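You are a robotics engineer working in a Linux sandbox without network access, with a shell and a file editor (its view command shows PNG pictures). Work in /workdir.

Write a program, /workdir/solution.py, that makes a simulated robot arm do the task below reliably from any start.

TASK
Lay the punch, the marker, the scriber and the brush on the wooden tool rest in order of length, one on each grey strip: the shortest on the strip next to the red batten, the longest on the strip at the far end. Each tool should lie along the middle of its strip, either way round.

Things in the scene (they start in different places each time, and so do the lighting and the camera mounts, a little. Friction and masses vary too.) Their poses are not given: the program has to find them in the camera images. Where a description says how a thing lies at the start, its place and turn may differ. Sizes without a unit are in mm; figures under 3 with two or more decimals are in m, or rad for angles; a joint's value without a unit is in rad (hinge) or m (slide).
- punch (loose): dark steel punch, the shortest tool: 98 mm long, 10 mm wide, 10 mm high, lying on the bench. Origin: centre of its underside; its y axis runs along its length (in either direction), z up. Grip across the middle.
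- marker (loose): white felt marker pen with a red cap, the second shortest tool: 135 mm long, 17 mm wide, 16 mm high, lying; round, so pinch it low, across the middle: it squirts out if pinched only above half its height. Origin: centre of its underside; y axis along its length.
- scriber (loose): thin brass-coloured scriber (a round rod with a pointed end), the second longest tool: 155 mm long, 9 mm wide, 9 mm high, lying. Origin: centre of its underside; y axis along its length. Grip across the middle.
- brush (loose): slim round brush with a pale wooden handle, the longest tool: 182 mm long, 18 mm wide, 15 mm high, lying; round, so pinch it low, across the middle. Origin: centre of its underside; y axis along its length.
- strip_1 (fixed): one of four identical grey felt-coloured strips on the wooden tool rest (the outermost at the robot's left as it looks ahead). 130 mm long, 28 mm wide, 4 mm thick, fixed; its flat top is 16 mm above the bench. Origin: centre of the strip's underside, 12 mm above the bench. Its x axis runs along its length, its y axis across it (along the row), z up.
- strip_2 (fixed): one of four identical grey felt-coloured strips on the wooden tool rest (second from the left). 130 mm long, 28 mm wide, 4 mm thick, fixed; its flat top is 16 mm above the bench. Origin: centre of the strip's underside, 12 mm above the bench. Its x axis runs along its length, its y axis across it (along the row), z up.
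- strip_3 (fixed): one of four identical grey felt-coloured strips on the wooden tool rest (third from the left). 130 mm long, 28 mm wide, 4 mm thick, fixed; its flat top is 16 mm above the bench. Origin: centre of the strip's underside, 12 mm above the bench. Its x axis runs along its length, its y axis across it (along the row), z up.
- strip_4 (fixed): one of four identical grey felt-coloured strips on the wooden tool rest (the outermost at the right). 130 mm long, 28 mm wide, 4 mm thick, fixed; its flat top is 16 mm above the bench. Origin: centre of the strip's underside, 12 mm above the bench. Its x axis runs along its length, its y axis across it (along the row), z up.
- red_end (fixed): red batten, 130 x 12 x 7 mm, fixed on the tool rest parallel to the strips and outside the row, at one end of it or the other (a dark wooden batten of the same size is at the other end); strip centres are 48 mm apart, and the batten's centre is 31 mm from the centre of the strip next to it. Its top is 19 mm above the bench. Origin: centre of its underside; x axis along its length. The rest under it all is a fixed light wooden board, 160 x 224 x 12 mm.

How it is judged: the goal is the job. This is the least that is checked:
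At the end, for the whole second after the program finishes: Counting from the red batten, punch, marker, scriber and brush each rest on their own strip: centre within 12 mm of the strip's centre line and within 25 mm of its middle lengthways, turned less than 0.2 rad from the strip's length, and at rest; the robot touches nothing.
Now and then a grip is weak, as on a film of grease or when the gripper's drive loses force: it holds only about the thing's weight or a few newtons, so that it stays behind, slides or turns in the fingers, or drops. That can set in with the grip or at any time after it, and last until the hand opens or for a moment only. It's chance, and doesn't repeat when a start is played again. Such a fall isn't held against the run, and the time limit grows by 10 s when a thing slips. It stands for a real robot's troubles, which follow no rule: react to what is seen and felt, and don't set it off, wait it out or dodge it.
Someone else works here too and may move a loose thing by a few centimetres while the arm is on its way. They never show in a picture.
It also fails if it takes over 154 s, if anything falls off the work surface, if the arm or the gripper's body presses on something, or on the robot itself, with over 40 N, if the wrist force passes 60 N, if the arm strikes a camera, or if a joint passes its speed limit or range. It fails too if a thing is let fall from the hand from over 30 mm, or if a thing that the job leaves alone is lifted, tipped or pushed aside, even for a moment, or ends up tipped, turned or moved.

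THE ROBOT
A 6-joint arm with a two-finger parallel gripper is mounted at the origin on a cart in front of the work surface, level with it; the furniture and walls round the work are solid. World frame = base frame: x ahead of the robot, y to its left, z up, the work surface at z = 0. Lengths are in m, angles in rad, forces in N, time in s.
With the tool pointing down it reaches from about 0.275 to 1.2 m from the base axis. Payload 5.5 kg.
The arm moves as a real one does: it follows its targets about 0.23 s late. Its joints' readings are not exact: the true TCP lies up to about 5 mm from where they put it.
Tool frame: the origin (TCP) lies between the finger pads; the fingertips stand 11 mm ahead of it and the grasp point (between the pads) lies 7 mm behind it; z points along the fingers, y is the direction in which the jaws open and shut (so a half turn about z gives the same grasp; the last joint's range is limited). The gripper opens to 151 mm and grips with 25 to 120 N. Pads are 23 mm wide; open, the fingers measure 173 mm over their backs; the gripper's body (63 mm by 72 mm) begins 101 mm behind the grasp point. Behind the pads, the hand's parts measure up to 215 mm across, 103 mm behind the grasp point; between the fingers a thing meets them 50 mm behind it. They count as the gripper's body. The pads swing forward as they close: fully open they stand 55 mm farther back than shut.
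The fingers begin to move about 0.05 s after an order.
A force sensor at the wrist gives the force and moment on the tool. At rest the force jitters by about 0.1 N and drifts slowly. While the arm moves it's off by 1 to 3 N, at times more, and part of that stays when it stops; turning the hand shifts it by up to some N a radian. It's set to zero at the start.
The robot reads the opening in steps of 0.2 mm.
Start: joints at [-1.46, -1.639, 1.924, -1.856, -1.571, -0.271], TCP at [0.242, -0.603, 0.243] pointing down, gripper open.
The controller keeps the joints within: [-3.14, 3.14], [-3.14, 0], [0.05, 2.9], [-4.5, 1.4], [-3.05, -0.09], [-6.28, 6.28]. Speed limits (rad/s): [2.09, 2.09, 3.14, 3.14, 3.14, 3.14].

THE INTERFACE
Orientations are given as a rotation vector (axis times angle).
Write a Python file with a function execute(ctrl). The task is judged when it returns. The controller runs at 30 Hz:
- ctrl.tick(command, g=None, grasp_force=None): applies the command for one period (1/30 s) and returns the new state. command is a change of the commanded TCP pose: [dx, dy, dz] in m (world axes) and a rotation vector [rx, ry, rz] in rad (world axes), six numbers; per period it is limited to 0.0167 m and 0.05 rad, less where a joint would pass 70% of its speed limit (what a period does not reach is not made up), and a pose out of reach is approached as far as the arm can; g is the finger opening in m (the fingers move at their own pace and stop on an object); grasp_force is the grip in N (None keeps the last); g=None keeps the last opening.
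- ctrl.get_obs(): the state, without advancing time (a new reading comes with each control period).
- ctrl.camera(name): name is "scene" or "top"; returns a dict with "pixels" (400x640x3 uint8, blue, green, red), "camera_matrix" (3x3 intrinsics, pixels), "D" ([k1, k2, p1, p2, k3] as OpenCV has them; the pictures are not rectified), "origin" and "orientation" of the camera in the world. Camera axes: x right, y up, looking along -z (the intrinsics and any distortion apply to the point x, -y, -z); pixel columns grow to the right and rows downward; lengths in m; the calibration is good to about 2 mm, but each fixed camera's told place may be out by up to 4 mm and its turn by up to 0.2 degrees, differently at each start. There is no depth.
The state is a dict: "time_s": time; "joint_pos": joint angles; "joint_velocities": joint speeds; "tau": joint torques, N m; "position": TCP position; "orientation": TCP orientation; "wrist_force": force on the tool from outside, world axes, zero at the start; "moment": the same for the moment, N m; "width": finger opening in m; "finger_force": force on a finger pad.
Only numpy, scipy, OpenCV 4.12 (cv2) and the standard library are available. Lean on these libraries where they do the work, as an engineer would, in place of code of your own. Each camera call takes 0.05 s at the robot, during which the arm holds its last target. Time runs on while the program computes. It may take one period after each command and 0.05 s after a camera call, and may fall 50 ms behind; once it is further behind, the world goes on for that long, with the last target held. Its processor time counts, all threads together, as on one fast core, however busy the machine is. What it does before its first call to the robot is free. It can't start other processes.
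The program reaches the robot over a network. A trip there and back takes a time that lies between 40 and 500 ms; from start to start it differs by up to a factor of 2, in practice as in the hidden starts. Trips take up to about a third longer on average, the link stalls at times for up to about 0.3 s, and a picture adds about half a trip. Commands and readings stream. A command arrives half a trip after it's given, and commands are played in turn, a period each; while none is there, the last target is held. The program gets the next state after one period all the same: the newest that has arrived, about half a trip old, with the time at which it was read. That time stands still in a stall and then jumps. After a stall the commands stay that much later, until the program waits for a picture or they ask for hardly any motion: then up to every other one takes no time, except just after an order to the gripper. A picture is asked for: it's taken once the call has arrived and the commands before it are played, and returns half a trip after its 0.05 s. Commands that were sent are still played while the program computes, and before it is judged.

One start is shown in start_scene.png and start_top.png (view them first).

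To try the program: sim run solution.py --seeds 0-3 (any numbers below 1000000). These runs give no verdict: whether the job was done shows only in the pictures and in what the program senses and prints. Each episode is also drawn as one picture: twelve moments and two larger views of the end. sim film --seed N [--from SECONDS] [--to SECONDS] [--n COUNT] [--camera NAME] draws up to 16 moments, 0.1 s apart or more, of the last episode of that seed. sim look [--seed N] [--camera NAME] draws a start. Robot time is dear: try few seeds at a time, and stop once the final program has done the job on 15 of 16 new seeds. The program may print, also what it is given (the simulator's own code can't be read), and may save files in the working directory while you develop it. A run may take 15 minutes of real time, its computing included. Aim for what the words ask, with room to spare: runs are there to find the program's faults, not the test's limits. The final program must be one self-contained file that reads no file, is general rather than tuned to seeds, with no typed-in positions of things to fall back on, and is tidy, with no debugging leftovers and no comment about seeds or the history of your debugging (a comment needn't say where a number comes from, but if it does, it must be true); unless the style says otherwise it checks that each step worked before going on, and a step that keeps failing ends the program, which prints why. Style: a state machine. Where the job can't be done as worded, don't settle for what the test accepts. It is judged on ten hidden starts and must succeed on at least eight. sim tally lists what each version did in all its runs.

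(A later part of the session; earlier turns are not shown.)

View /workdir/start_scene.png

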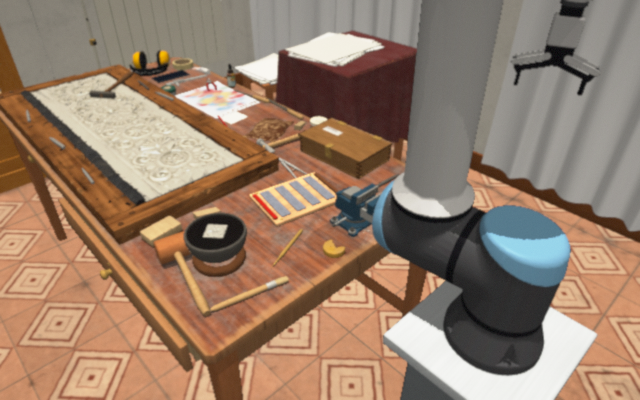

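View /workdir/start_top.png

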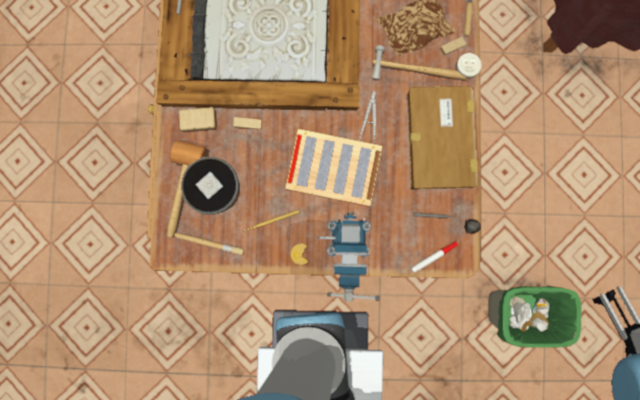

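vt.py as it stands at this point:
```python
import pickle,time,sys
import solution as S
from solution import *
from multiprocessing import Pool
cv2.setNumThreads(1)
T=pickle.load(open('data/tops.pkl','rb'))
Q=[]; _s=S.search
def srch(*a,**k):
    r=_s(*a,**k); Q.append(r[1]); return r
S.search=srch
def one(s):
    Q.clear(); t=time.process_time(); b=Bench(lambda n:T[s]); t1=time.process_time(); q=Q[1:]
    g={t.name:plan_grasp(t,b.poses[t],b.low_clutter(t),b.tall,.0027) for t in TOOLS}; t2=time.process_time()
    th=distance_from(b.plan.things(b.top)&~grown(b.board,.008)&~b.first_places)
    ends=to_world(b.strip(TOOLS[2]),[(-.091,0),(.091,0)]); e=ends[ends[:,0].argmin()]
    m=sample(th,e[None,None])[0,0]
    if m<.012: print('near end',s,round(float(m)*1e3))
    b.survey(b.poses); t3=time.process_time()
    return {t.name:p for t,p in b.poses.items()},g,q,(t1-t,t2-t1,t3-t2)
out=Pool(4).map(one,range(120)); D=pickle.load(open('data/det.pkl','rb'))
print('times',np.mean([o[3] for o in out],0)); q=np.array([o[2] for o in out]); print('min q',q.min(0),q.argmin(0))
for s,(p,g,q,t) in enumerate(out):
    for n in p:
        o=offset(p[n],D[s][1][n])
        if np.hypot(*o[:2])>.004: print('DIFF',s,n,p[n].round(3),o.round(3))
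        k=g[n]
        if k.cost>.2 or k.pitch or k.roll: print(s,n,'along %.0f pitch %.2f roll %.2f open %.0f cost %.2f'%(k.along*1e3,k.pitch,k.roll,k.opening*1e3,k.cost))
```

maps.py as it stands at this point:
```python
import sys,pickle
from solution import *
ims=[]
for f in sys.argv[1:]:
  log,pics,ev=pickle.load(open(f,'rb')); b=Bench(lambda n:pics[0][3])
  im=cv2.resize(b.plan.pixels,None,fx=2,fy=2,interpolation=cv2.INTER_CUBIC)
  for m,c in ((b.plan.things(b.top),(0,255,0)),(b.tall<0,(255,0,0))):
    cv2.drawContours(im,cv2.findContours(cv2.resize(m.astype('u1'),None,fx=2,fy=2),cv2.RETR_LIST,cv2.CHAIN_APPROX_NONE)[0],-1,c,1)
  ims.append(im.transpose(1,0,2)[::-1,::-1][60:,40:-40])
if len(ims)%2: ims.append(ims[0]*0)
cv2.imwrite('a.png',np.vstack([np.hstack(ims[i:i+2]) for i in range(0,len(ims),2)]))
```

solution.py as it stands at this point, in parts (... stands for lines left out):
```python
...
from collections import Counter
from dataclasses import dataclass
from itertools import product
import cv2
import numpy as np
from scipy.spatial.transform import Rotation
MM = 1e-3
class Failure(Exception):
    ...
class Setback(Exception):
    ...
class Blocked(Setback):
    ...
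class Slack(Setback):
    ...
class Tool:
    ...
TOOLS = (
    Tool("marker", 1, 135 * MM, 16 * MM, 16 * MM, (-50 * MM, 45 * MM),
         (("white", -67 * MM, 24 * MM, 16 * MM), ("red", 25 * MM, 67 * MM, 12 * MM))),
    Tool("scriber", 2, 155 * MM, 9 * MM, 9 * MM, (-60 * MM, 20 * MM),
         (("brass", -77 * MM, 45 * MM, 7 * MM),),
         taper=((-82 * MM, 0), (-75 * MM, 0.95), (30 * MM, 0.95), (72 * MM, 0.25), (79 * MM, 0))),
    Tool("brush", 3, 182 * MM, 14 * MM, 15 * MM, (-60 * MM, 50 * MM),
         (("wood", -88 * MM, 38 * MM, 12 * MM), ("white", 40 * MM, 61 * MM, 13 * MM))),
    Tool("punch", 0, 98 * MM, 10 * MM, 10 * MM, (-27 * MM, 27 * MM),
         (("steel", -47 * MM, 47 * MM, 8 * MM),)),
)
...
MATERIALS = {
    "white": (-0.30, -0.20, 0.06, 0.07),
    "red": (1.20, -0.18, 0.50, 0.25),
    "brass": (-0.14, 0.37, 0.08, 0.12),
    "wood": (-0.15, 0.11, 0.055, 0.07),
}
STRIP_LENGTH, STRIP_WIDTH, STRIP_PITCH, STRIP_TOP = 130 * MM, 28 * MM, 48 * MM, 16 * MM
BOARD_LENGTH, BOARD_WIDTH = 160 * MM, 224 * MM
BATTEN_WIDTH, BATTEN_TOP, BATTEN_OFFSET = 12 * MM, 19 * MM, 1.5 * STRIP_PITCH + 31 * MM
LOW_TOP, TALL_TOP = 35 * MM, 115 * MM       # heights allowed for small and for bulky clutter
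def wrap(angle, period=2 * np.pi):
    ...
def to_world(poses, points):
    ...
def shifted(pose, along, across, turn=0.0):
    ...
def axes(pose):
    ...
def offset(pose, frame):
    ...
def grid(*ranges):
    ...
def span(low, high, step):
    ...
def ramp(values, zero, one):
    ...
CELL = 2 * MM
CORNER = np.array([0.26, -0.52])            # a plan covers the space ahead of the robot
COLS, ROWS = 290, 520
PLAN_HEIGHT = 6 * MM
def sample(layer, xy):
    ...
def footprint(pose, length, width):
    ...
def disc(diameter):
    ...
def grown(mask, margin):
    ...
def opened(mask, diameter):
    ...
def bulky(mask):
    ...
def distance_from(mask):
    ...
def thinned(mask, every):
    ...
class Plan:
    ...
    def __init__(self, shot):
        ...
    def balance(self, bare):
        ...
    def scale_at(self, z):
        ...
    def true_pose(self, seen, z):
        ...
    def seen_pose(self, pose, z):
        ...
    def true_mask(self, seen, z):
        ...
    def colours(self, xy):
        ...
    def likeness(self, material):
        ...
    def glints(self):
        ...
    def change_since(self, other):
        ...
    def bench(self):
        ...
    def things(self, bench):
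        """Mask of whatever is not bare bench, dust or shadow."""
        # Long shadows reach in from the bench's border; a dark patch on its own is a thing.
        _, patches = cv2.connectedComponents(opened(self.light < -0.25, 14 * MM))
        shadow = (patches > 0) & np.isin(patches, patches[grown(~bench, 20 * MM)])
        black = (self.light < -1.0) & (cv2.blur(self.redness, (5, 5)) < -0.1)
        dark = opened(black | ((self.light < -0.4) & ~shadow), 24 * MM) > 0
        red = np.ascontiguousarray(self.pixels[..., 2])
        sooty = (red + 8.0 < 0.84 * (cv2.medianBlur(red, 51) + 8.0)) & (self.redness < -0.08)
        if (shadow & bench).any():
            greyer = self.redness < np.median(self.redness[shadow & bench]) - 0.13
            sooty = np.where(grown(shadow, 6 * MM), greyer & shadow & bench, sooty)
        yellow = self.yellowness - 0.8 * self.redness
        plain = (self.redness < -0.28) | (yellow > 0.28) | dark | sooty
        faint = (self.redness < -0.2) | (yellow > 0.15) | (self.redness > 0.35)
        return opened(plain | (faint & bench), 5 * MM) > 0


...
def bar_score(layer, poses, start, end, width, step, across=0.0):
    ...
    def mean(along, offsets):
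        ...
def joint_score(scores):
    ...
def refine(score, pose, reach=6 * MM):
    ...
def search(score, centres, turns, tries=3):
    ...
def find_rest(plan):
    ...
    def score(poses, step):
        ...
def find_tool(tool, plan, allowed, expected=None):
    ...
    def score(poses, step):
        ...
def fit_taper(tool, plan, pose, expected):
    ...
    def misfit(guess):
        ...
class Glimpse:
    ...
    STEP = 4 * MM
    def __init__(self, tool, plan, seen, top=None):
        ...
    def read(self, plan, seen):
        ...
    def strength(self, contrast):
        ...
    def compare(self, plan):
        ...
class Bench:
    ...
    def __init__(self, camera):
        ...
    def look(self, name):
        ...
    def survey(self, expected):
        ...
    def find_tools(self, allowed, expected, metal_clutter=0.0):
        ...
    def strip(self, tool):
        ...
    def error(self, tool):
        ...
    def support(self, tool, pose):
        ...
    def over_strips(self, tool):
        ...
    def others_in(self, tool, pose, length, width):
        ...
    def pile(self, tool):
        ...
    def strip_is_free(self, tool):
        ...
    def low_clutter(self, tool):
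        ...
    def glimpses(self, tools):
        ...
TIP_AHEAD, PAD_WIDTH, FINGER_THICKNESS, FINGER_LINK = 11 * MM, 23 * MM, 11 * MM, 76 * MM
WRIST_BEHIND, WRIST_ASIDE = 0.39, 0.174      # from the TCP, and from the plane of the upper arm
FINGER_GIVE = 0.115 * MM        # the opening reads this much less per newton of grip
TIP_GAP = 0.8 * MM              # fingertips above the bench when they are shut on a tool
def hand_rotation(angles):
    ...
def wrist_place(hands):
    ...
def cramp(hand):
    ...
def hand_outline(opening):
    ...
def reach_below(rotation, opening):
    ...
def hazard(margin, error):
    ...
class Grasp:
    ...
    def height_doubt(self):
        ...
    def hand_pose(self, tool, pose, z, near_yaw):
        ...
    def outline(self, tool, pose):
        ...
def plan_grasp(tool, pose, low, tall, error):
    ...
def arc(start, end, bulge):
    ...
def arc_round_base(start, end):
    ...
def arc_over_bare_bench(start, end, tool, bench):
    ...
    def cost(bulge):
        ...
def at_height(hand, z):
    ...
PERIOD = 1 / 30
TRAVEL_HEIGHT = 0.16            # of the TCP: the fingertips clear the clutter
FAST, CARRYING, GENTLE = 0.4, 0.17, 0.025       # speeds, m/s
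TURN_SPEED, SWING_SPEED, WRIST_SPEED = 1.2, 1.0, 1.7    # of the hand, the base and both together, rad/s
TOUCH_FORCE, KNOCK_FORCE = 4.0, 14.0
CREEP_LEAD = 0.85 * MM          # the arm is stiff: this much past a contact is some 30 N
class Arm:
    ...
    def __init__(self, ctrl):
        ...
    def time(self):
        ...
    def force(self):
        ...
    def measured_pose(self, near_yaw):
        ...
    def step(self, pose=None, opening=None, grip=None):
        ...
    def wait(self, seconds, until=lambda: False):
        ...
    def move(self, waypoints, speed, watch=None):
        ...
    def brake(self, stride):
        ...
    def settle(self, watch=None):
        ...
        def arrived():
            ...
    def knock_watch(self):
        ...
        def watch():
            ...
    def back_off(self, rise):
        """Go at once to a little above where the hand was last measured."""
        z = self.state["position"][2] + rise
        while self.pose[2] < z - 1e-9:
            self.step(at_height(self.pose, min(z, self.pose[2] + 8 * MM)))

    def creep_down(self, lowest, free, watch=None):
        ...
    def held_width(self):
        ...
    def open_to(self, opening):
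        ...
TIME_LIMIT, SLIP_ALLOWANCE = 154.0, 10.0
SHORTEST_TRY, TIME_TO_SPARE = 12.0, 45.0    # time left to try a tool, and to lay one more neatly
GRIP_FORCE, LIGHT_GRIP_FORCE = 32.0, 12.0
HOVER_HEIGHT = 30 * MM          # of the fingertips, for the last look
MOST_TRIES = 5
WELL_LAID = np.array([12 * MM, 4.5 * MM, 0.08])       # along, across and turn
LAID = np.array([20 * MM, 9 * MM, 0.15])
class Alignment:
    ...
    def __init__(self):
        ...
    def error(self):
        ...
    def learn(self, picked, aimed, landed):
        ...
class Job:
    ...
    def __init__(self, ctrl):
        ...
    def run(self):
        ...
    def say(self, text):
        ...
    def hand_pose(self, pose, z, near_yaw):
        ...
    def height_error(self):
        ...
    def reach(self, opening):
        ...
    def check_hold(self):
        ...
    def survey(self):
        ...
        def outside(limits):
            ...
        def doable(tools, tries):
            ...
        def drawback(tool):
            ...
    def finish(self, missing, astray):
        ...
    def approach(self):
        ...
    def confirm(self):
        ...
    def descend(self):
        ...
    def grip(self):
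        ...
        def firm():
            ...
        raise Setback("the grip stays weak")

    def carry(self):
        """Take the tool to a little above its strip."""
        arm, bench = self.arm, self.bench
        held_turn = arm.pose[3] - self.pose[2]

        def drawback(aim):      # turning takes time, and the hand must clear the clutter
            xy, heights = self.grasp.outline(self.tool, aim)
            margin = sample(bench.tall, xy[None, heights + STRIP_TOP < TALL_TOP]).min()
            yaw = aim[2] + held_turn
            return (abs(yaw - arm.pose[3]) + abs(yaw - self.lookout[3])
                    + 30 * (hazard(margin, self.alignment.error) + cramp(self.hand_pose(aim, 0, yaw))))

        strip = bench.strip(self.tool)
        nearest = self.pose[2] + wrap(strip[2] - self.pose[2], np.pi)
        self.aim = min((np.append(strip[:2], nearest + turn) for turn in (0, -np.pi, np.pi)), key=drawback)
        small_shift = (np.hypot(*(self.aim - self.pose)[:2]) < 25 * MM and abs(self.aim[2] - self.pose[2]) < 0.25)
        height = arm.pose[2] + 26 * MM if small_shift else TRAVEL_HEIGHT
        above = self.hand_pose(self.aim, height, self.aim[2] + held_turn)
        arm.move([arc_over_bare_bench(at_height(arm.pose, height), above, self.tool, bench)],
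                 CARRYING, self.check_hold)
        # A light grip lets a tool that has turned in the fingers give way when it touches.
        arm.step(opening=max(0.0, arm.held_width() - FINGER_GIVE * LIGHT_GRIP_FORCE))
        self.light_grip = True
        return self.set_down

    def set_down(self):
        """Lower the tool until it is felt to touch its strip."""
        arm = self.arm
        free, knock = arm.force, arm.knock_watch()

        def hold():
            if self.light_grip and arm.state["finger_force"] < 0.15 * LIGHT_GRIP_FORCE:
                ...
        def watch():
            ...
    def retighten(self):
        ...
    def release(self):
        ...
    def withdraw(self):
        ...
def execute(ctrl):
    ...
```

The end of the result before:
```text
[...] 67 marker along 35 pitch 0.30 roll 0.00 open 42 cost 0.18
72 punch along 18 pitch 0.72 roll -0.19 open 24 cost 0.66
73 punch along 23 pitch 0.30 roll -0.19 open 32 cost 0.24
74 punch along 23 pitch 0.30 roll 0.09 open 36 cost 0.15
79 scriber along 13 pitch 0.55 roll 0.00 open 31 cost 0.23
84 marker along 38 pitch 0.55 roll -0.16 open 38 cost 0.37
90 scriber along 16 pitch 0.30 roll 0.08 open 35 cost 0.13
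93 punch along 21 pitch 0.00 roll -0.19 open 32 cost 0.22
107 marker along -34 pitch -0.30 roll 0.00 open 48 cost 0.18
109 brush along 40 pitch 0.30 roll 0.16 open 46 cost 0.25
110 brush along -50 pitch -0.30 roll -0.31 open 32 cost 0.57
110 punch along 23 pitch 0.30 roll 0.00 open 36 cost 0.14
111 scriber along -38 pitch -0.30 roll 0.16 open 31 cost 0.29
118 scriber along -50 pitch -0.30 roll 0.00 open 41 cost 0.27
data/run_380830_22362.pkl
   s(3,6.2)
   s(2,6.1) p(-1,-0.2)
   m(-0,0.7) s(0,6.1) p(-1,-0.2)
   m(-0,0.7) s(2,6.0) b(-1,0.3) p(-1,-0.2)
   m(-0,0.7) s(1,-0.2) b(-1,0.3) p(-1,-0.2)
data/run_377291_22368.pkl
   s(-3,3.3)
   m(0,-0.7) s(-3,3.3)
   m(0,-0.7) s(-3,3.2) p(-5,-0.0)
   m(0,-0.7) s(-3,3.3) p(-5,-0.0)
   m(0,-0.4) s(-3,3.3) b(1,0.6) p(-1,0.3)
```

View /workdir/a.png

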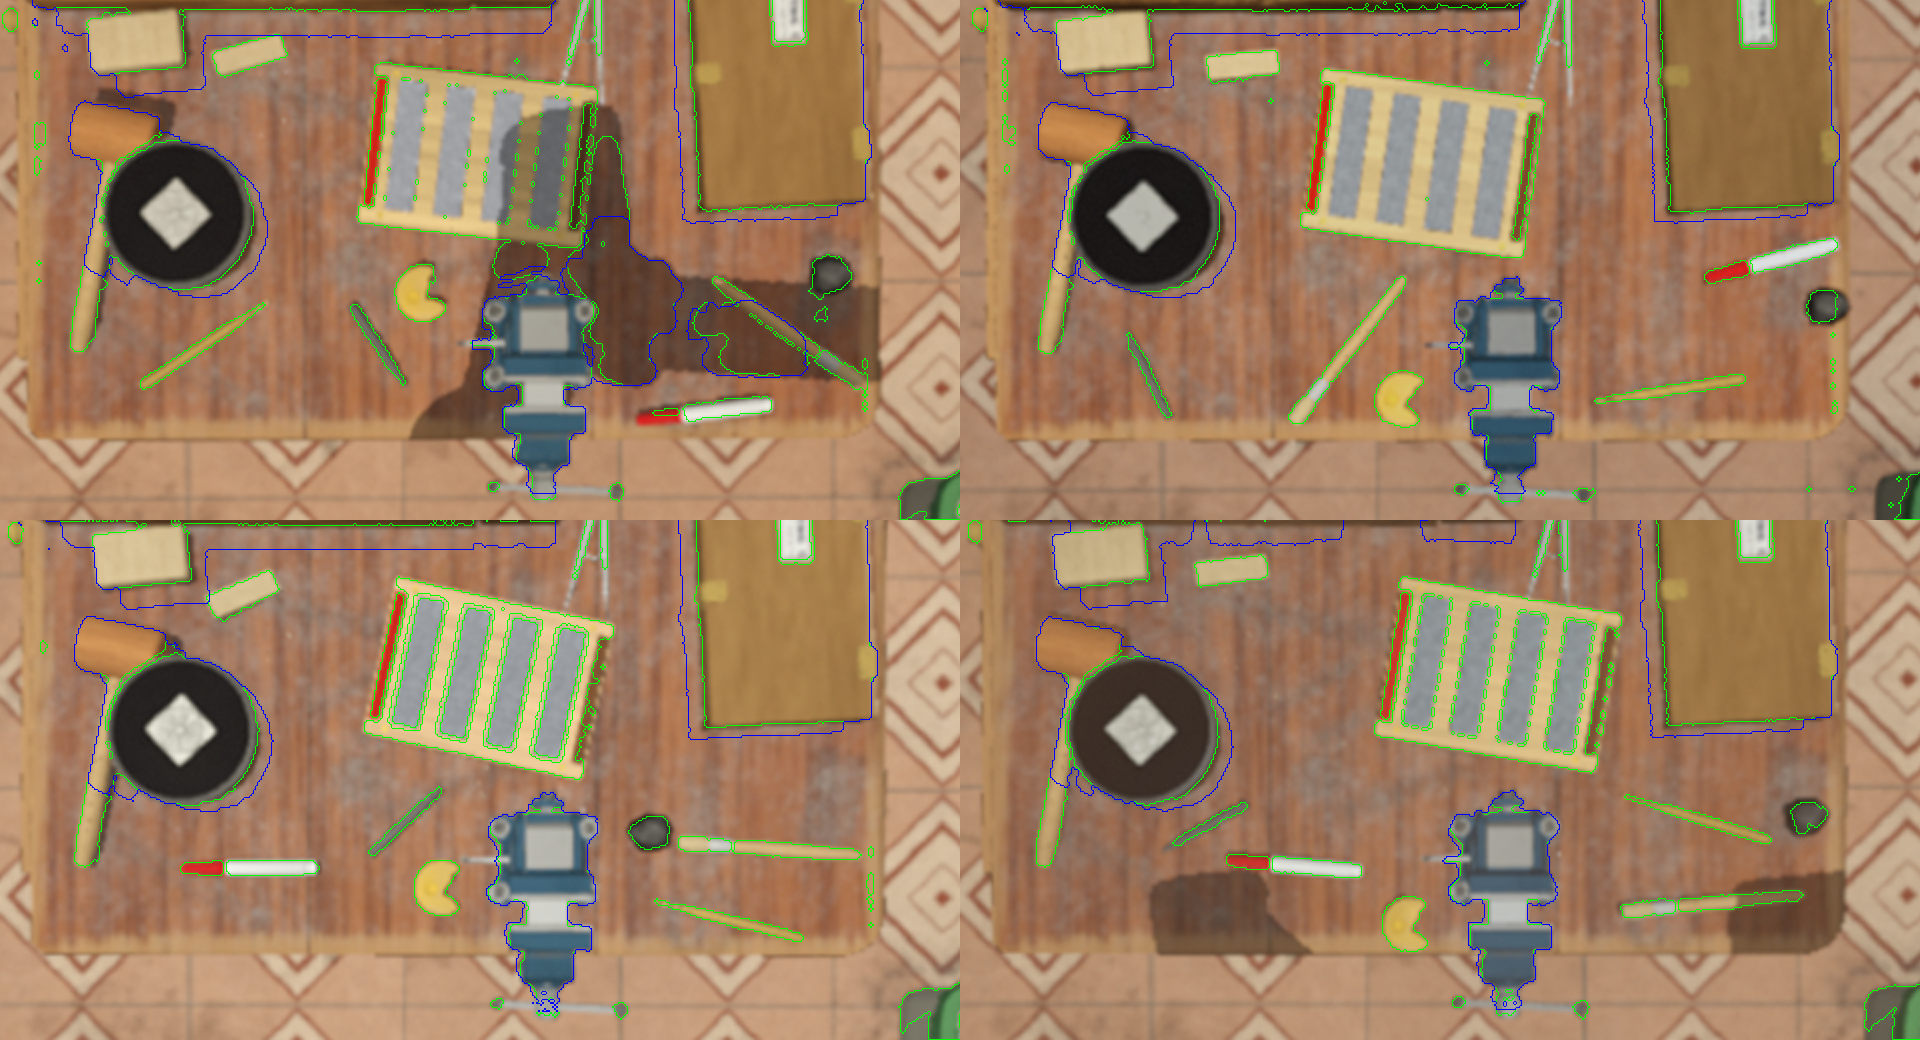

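```bash
cd /workdir; cat > t2.py <<'E'
import pickle,glob
from solution import *
T=pickle.load(open('data/tops.pkl','rb')); D=pickle.load(open('data/det.pkl','rb'))
B=[];S=[]
items=[(s,Plan(T[s]),D[s][0]) for s in range(120)]
l,pics,ev=pickle.load(open('data/run_380830_22362.pkl','rb')); items.append((203,Plan(pics[0][3]),ev[0][2]))
for s,p,rest in items:
    b=footprint(rest,.162,.226); p.balance(grown(b,.05)&~grown(b,.006)); be=p.bench()
    n,lab,st,cen=cv2.connectedComponentsWithStats(opened(p.light<-.4,.024)&be)
    for k in range(1,n):
        xy=cen[k]*CELL+CORNER; m=lab==k; r=(s,round(float(np.median(p.light[m])),2),round(float(np.median(p.redness[m])),2),int(st[k,4]*4),xy.round(2).tolist())
        if np.hypot(*(xy-(.565,.3)))<.07: B.append(r)
        elif st[k,4]*4>2000 and xy[0]<.7 and np.hypot(*(xy-(.44,-.07)))>.05 and xy[0]>.36: S.append(r)
print('bowl',*sorted(B,key=lambda r:-r[2])[:12],sep='\n'); print('shadow',*sorted(S,key=lambda r:r[2])[:25],sep='\n')
E
python3 t2.py
```

```text
bowl
(93, -0.84, -0.02, 12348, [0.57, 0.3])
(15, -0.82, -0.03, 12204, [0.57, 0.3])
(54, -0.83, -0.03, 12428, [0.57, 0.3])
(83, -0.85, -0.04, 12408, [0.57, 0.3])
(6, -0.96, -0.05, 12532, [0.57, 0.3])
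(90, -0.65, -0.05, 11668, [0.57, 0.3])
(100, -0.75, -0.05, 12092, [0.57, 0.3])
(116, -0.87, -0.05, 12524, [0.57, 0.3])
(34, -0.76, -0.06, 12160, [0.57, 0.3])
(35, -0.73, -0.06, 12000, [0.57, 0.3])
(59, -0.76, -0.06, 12352, [0.57, 0.3])
(71, -0.76, -0.06, 11952, [0.57, 0.3])
shadow
(203, -0.5, 0.01, 4384, [0.46, -0.34])
(14, -0.54, 0.03, 8432, [0.4, 0.19])
(74, -0.48, 0.03, 2016, [0.4, -0.16])
(77, -0.48, 0.03, 2532, [0.41, -0.16])
(203, -0.52, 0.03, 14368, [0.5, -0.14])
(20, -0.51, 0.06, 4000, [0.38, 0.38])
(72, -0.45, 0.06, 2224, [0.38, -0.35])
(89, -0.51, 0.06, 2004, [0.42, 0.15])
(49, -0.5, 0.07, 5340, [0.4, 0.12])
(203, -0.51, 0.07, 4936, [0.44, -0.27])
(20, -0.48, 0.08, 3352, [0.4, 0.1])
(46, -0.56, 0.08, 2840, [0.39, 0.15])
(14, -0.59, 0.1, 4816, [0.4, -0.35])
(77, -0.47, 0.1, 6828, [0.4, -0.32])
(89, -0.48, 0.1, 2512, [0.4, -0.35])
(74, -0.47, 0.11, 4636, [0.39, -0.31])
```

```bash
cd /workdir; python3 - <<'E'
s=open('solution.py').read()
def rep(a,b):
    global s
    assert s.count(a)==1,(s.count(a),a); s=s.replace(a,b)
def between(a,b,new):
    global s
    i=s.index(a); j=s.index(b,i); s=s[:i]+new+s[j:]
rep("        # Long shadows reach in from the bench's border; a dark patch on its own is a thing.\n","        # Long shadows reach in from the bench's border, and are redder than a dark thing is.\n")
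between("        black = (self.light","        red = np.asc",'''        dull = cv2.blur(self.redness + 0.2 * self.light, (7, 7)) < -0.125
        dark = opened(dull & (self.light < np.where(shadow, -1.0, -0.4)), 24 * MM) > 0
''')
between("        def drawback(aim):","        small_shift =",'''        strip = bench.strip(self.tool)
        ends = [(-self.tool.length / 2, 0), (self.tool.length / 2, 0)]

        def drawback(aim):
            """Turning takes time, and both the hand and the tool must clear the clutter."""
            xy, heights = self.grasp.outline(self.tool, aim)
            margin = sample(bench.tall, np.vstack([xy[heights + STRIP_TOP < TALL_TOP], to_world(aim, ends)])).min()
            yaw = aim[2] + held_turn
            return (abs(yaw - arm.pose[3]) + abs(yaw - self.lookout[3]) + abs(offset(aim, strip)[0]) / (4 * MM)
                    + 30 * (hazard(margin, self.alignment.error) + cramp(self.hand_pose(aim, 0, yaw))))

        nearest = self.pose[2] + wrap(strip[2] - self.pose[2], np.pi)
        self.aim = min((np.append(shifted(strip, slide, 0)[:2], nearest + turn)
                        for turn in (0, -np.pi, np.pi) for slide in span(-6 * MM, 6 * MM, 3 * MM)), key=drawback)
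''')
rep("self.pose[2]\n\n        strip = bench","self.pose[2]\n        strip = bench")
open('solution.py','w').write(s)
E
python3 vt.py | grep -v "near end" | awk '{printf "%s | ", $0} END {print ""}' | cut -c1-2500; python3 maps.py data/run_380830_22362.pkl data/run_406195_21873.pkl
python3 - <<'E'
import pickle
from solution import *
T=pickle.load(open('data/tops.pkl','rb')); D=pickle.load(open('data/det.pkl','rb')); bad=[]
for s in range(120):
    p=Plan(T[s]); b=footprint(D[s][0],.162,.226); p.balance(grown(b,.05)&~grown(b,.006)); bu=bulky(p.things(p.bench()))
    th=np.linspace(0,6.28,30); c=p.seen_pose(np.array([.554,.281,0]),.09)
    f=sample(bu.astype('f4'),(c[:2]+.06*np.c_[np.cos(th),np.sin(th)])[None]).mean()
    if f<.97: bad.append((s,round(float(f),2)))
print('bowl incomplete',bad)
E
cat > mis.py <<'E'

_carry=Job.carry; _done=set()
def _mis(self):
    n=self.tool.name; d=MIS.get(n)
    if n in _done or d is None: return _carry(self)
    _done.add(n); st=self.bench.strip; self.bench.strip=lambda t: shifted(st(t),*d)
    try: return _carry(self)
    finally: self.bench.strip=st
Job.carry=_mis
E
(cat solution.py; echo "MIS={'scriber':(0,.024,0),'punch':(.02,-.012,.7)}"; cat mis.py tail.py) > devmis.py; sim run devmis.py --seeds 202
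(cat solution.py; echo "MIS={'marker':(.06,-.02,-.4),'brush':(0,.022,0.0)}"; cat mis.py tail.py) > devmis.py; sim run devmis.py --seeds 202
```

View /workdir/a.png

```text
times [0.47855893 0.10841315 0.0905805 ] | min q [0.61508298 0.57886082 0.50584263 0.39681256] [49 71 71 20] | 9 scriber along -47 pitch -0.55 roll 0.16 open 27 cost 0.64 | 12 punch along 9 pitch 0.00 roll -0.09 open 32 cost 0.12 | 19 punch along 23 pitch 0.30 roll 0.00 open 42 cost 0.12 | DIFF 20 punch [ 0.415 -0.346  0.824] [0.342 0.227 0.834] | 23 marker along 41 pitch 0.30 roll 0.00 open 48 cost 0.19 | 26 scriber along 20 pitch 0.00 roll 0.08 open 31 cost 0.13 | 27 scriber along -50 pitch -0.30 roll 0.08 open 27 cost 0.38 | 31 punch along -21 pitch 0.00 roll 0.09 open 28 cost 0.19 | 34 marker along -43 pitch -0.55 roll 0.00 open 30 cost 0.58 | 35 punch along -23 pitch -0.30 roll 0.09 open 32 cost 0.26 | 37 scriber along 16 pitch 0.30 roll -0.08 open 35 cost 0.14 | 41 scriber along 16 pitch 0.30 roll 0.08 open 23 cost 0.31 | 42 punch along 23 pitch 0.30 roll 0.19 open 36 cost 0.22 | 43 brush along 40 pitch 0.30 roll 0.16 open 40 cost 0.25 | 46 scriber along -53 pitch -0.55 roll -0.08 open 35 cost 0.39 | 46 punch along -18 pitch -0.72 roll -0.19 open 20 cost 0.94 | 47 scriber along -47 pitch -0.55 roll -0.16 open 27 cost 0.49 | 48 scriber along -56 pitch -0.30 roll -0.08 open 35 cost 0.31 | 50 brush along -56 pitch -0.30 roll 0.00 open 36 cost 0.34 | 55 brush along 7 pitch 0.00 roll 0.16 open 40 cost 0.14 | 66 marker along -46 pitch -0.30 roll 0.16 open 42 cost 0.29 | 67 marker along 35 pitch 0.30 roll 0.00 open 42 cost 0.18 | 72 punch along 18 pitch 0.72 roll -0.19 open 24 cost 0.66 | 73 punch along 23 pitch 0.30 roll -0.19 open 32 cost 0.24 | 74 punch along 23 pitch 0.30 roll 0.09 open 36 cost 0.15 | 79 scriber along 13 pitch 0.55 roll 0.00 open 31 cost 0.23 | 84 marker along 38 pitch 0.55 roll -0.16 open 38 cost 0.37 | 90 scriber along 16 pitch 0.30 roll 0.08 open 35 cost 0.13 | 93 punch along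 21 pitch 0.00 roll -0.19 open 32 cost 0.22 | 107 marker along -34 pitch -0.30 roll 0.00 open 48 cost 0.18 | 109 brush along 40 pitch 0.30 roll 0.16 open 46 cost 0.25 | 110 brush along -50 pitch -0.30 roll -0.31 open 32 cost 0.57 | 110 punch along 23 pitch 0.30 roll 0.00 open 36 cost 0.14 | 111 scriber along -38 pitch -0.30 roll 0.16 open 31 cost 0.29 | 118 scriber along -50 pitch -0.30 roll 0.00 open 41 cost 0.27 | 
bowl incomplete []
seed 202: ran (116.2 s, 0.98 s of it while the program computed)
  peaks (forces smoothed over 0.04 s; joint_speed as a share of its limit): {'wrist_N': 22.82, 'joint_speed': 0.44}
  printed:
       [  0.0 survey] marker at [ 0.408 -0.238  4.979] along 0 pitch 0.00 roll 0.00 open 48 cost 0.03 err 4.3 shift [0. 0.]
       [  3.1 confirm] [(44, 0), (0, 0)] True
       [  7.2 grip] w 16.4 zerr 3.4
       [ 15.2 set_down] dz 0.6 f 7.4 w 16.0
      19.2 s  marker: lies -0.8 mm off the centre line, 0.9 mm along, turned 0.00 rad
       [ 19.2 survey] scriber at [ 0.501 -0.291  7.647] along -23 pitch 0.00 roll 0.00 open 35 cost 0.10 err 3.7 shift [ 0.7 -0.7]
       [ 22.0 confirm] [(56, 0), (0, 0)] True
       [ 25.7 grip] w 9.3 zerr 3.6
       [ 34.2 set_down] dz -0.3 f 12.7 w 9.3
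      38.3 s  scriber: lies 24.0 mm off the centre line, -3.2 mm along, turned -0.01 rad
       [ 38.3 survey] punch at [0.361 0.343 4.748] along 0 pitch 0.00 roll 0.00 open 42 cost 0.00 err 2.9 shift [-0.8 -0.5]
       [ 43.0 confirm] [(60, 0), (0, 0)] True
       [ 46.7 grip] w 10.8 zerr 3.5
       [ 53.1 set_down] dz 7.6 f 8.8 w 10.4
      57.1 s  punch: lies -1.6 mm off the centre line, 6.7 mm along, turned 0.35 rad
       [ 57.1 survey] brush at [0.412 0.116 4.825] along -23 pitch 0.00 roll 0.00 open 46 cost 0.03 err 2.9 shift [-0.8 -0.5]
       [ 61.1 confirm] [(48, 0), (64, 0)] True
       [ 64.9 grip] w 15.0 zerr 3.3
       [ 72.0 set_down] dz 0.9 f 7.6 w 14.5
      76.2 s  brush: lies -0.1 mm off the centre line, -1.5 mm along, turned 0.01 rad
       [ 76.2 survey] punch at [ 0.611 -0.02   6.452] along 21 pitch 0.00 roll 0.00 open 20 cost 0.47 err 2.7 shift [-1.2 -0.6]
       [ 79.9 confirm] [(0, 0), (0, 0), (0, 32), (104, 0), (0, 4), (108, 0)] False
       [ 88.5 grip] w 10.8 zerr 3.3
       [ 94.8 set_down] dz 0.2 f 7.6 w 10.2
      98.7 s  punch: lies 0.1 mm off the centre line, -1.7 mm along, turned 0.01 rad
       [ 98.7 survey] scriber at [ 0.637  0.05  15.573] along -54 pitch 0.00 roll 0.00 open 19 cost 1.75 err 2.7 shift [-1.2 -0.5]
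       [102.6 confirm] [(0, 0), (112, 0), (0, 0), (104, 0), (0, 44), (104, 0), (0, 36), (0, 0)] True
       [107.2 grip] w 8.9 zerr 3.3
       [110.3 set_down] dz 4.2 f 12.6 w 8.9
     114.6 s  scriber: lies 0.4 mm off the centre line, 0.3 mm along, turned 0.01 rad
     114.6 s  all four tools lie on their strips
       [114.6 survey] marker [ 0.42  2.49 -0.04] scriber [0.34 0.4  0.01] brush [-1.54 -0.13  0.01] punch [2.87 0.28 0.02]
    data/run_411557_22686.pkl
seed 202 drawn, picture: /workdir/pics/film_16_202.png
1 run
seed 202: ran (114.86 s, 0.64 s of it while the program computed)
  peaks (forces smoothed over 0.04 s; joint_speed as a share of its limit): {'wrist_N': 22.99, 'joint_speed': 0.37}
  printed:
       [  0.0 survey] marker at [ 0.408 -0.238  4.979] along 0 pitch 0.00 roll 0.00 open 48 cost 0.03 err 4.3 shift [0. 0.]
       [  3.1 confirm] [(44, 0), (0, 0)] True
       [  7.3 grip] w 16.4 zerr 3.4
       [ 15.6 set_down] dz -0.1 f 7.2 w 15.9
      19.5 s  marker: lies -21.6 mm off the centre line, 60.5 mm along, turned -0.38 rad
       [ 19.5 survey] punch at [0.361 0.343 4.748] along 0 pitch 0.00 roll 0.00 open 42 cost 0.03 err 4.1 shift [ 0.  -1.1]
       [ 24.2 confirm] [(60, 0), (0, 0)] True
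       [ 27.9 grip] w 10.8 zerr 3.5
       [ 36.3 set_down] dz 0.6 f 7.3 w 10.2
      40.2 s  punch: lies 0.3 mm off the centre line, -1.2 mm along, turned 0.01 rad
       [ 40.2 survey] brush at [0.411 0.116 4.819] along -23 pitch 0.00 roll 0.00 open 46 cost 0.04 err 3.1 shift [-0.6 -0.9]
       [ 44.1 confirm] [(48, 0), (64, 0)] True
       [ 47.9 grip] w 14.9 zerr 3.3
       [ 55.3 set_down] dz -0.1 f 11.9 w 15.0
      59.9 s  brush: lies 22.7 mm off the centre line, -0.7 mm along, turned 0.03 rad
       [ 59.9 survey] brush at [0.641 0.099 6.184] along 1 pitch 0.00 roll 0.00 open 46 cost 0.01 err 2.8 shift [-1.1 -0.5]
       [ 63.8 confirm] [(0, 0), (104, 0), (0, 24), (116, 0)] True
       [ 68.5 grip] w 14.7 zerr 3.3
       [ 71.7 set_down] dz 4.1 f 11.4 w 14.5
      75.9 s  brush: lies 0.2 mm off the centre line, 0.1 mm along, turned 0.00 rad
       [ 75.9 survey] marker at [0.574 0.056 5.779] along 0 pitch 0.00 roll 0.00 open 48 cost 0.00 err 2.8 shift [-1.1 -0.4]
       [ 79.8 confirm] [(0, 0), (116, 0), (0, 16), (100, 0), (76, 0), (0, 0)] True
       [ 84.7 grip] w 15.7 zerr 3.3
       [ 90.4 set_down] dz 2.3 f 6.8 w 15.0
      94.4 s  marker: lies 1.4 mm off the centre line, -0.1 mm along, turned 0.01 rad
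       [ 94.4 survey] scriber at [ 0.501 -0.292 13.93 ] along -11 pitch 0.00 roll 0.00 open 35 cost 0.03 err 2.8 shift [-1.3  0.1]
       [ 97.2 confirm] [(44, 0), (0, 0)] True
       [100.8 grip] w 9.3 zerr 3.6
       [109.0 set_down] dz 0.5 f 10.2 w 9.1
     113.2 s  scriber: lies -0.1 mm off the centre line, -0.7 mm along, turned 0.01 rad
     113.2 s  all four tools lie on their strips
       [113.2 survey] marker [-0.13  0.86 -0.01] scriber [-0.68 -0.11  0.01] brush [0.29 0.19 0.  ] punch [-0.68  0.32  0.01]
    data/run_411557_22863.pkl
seed 202 drawn, picture: /workdir/pics/film_17_202.png
1 run
```

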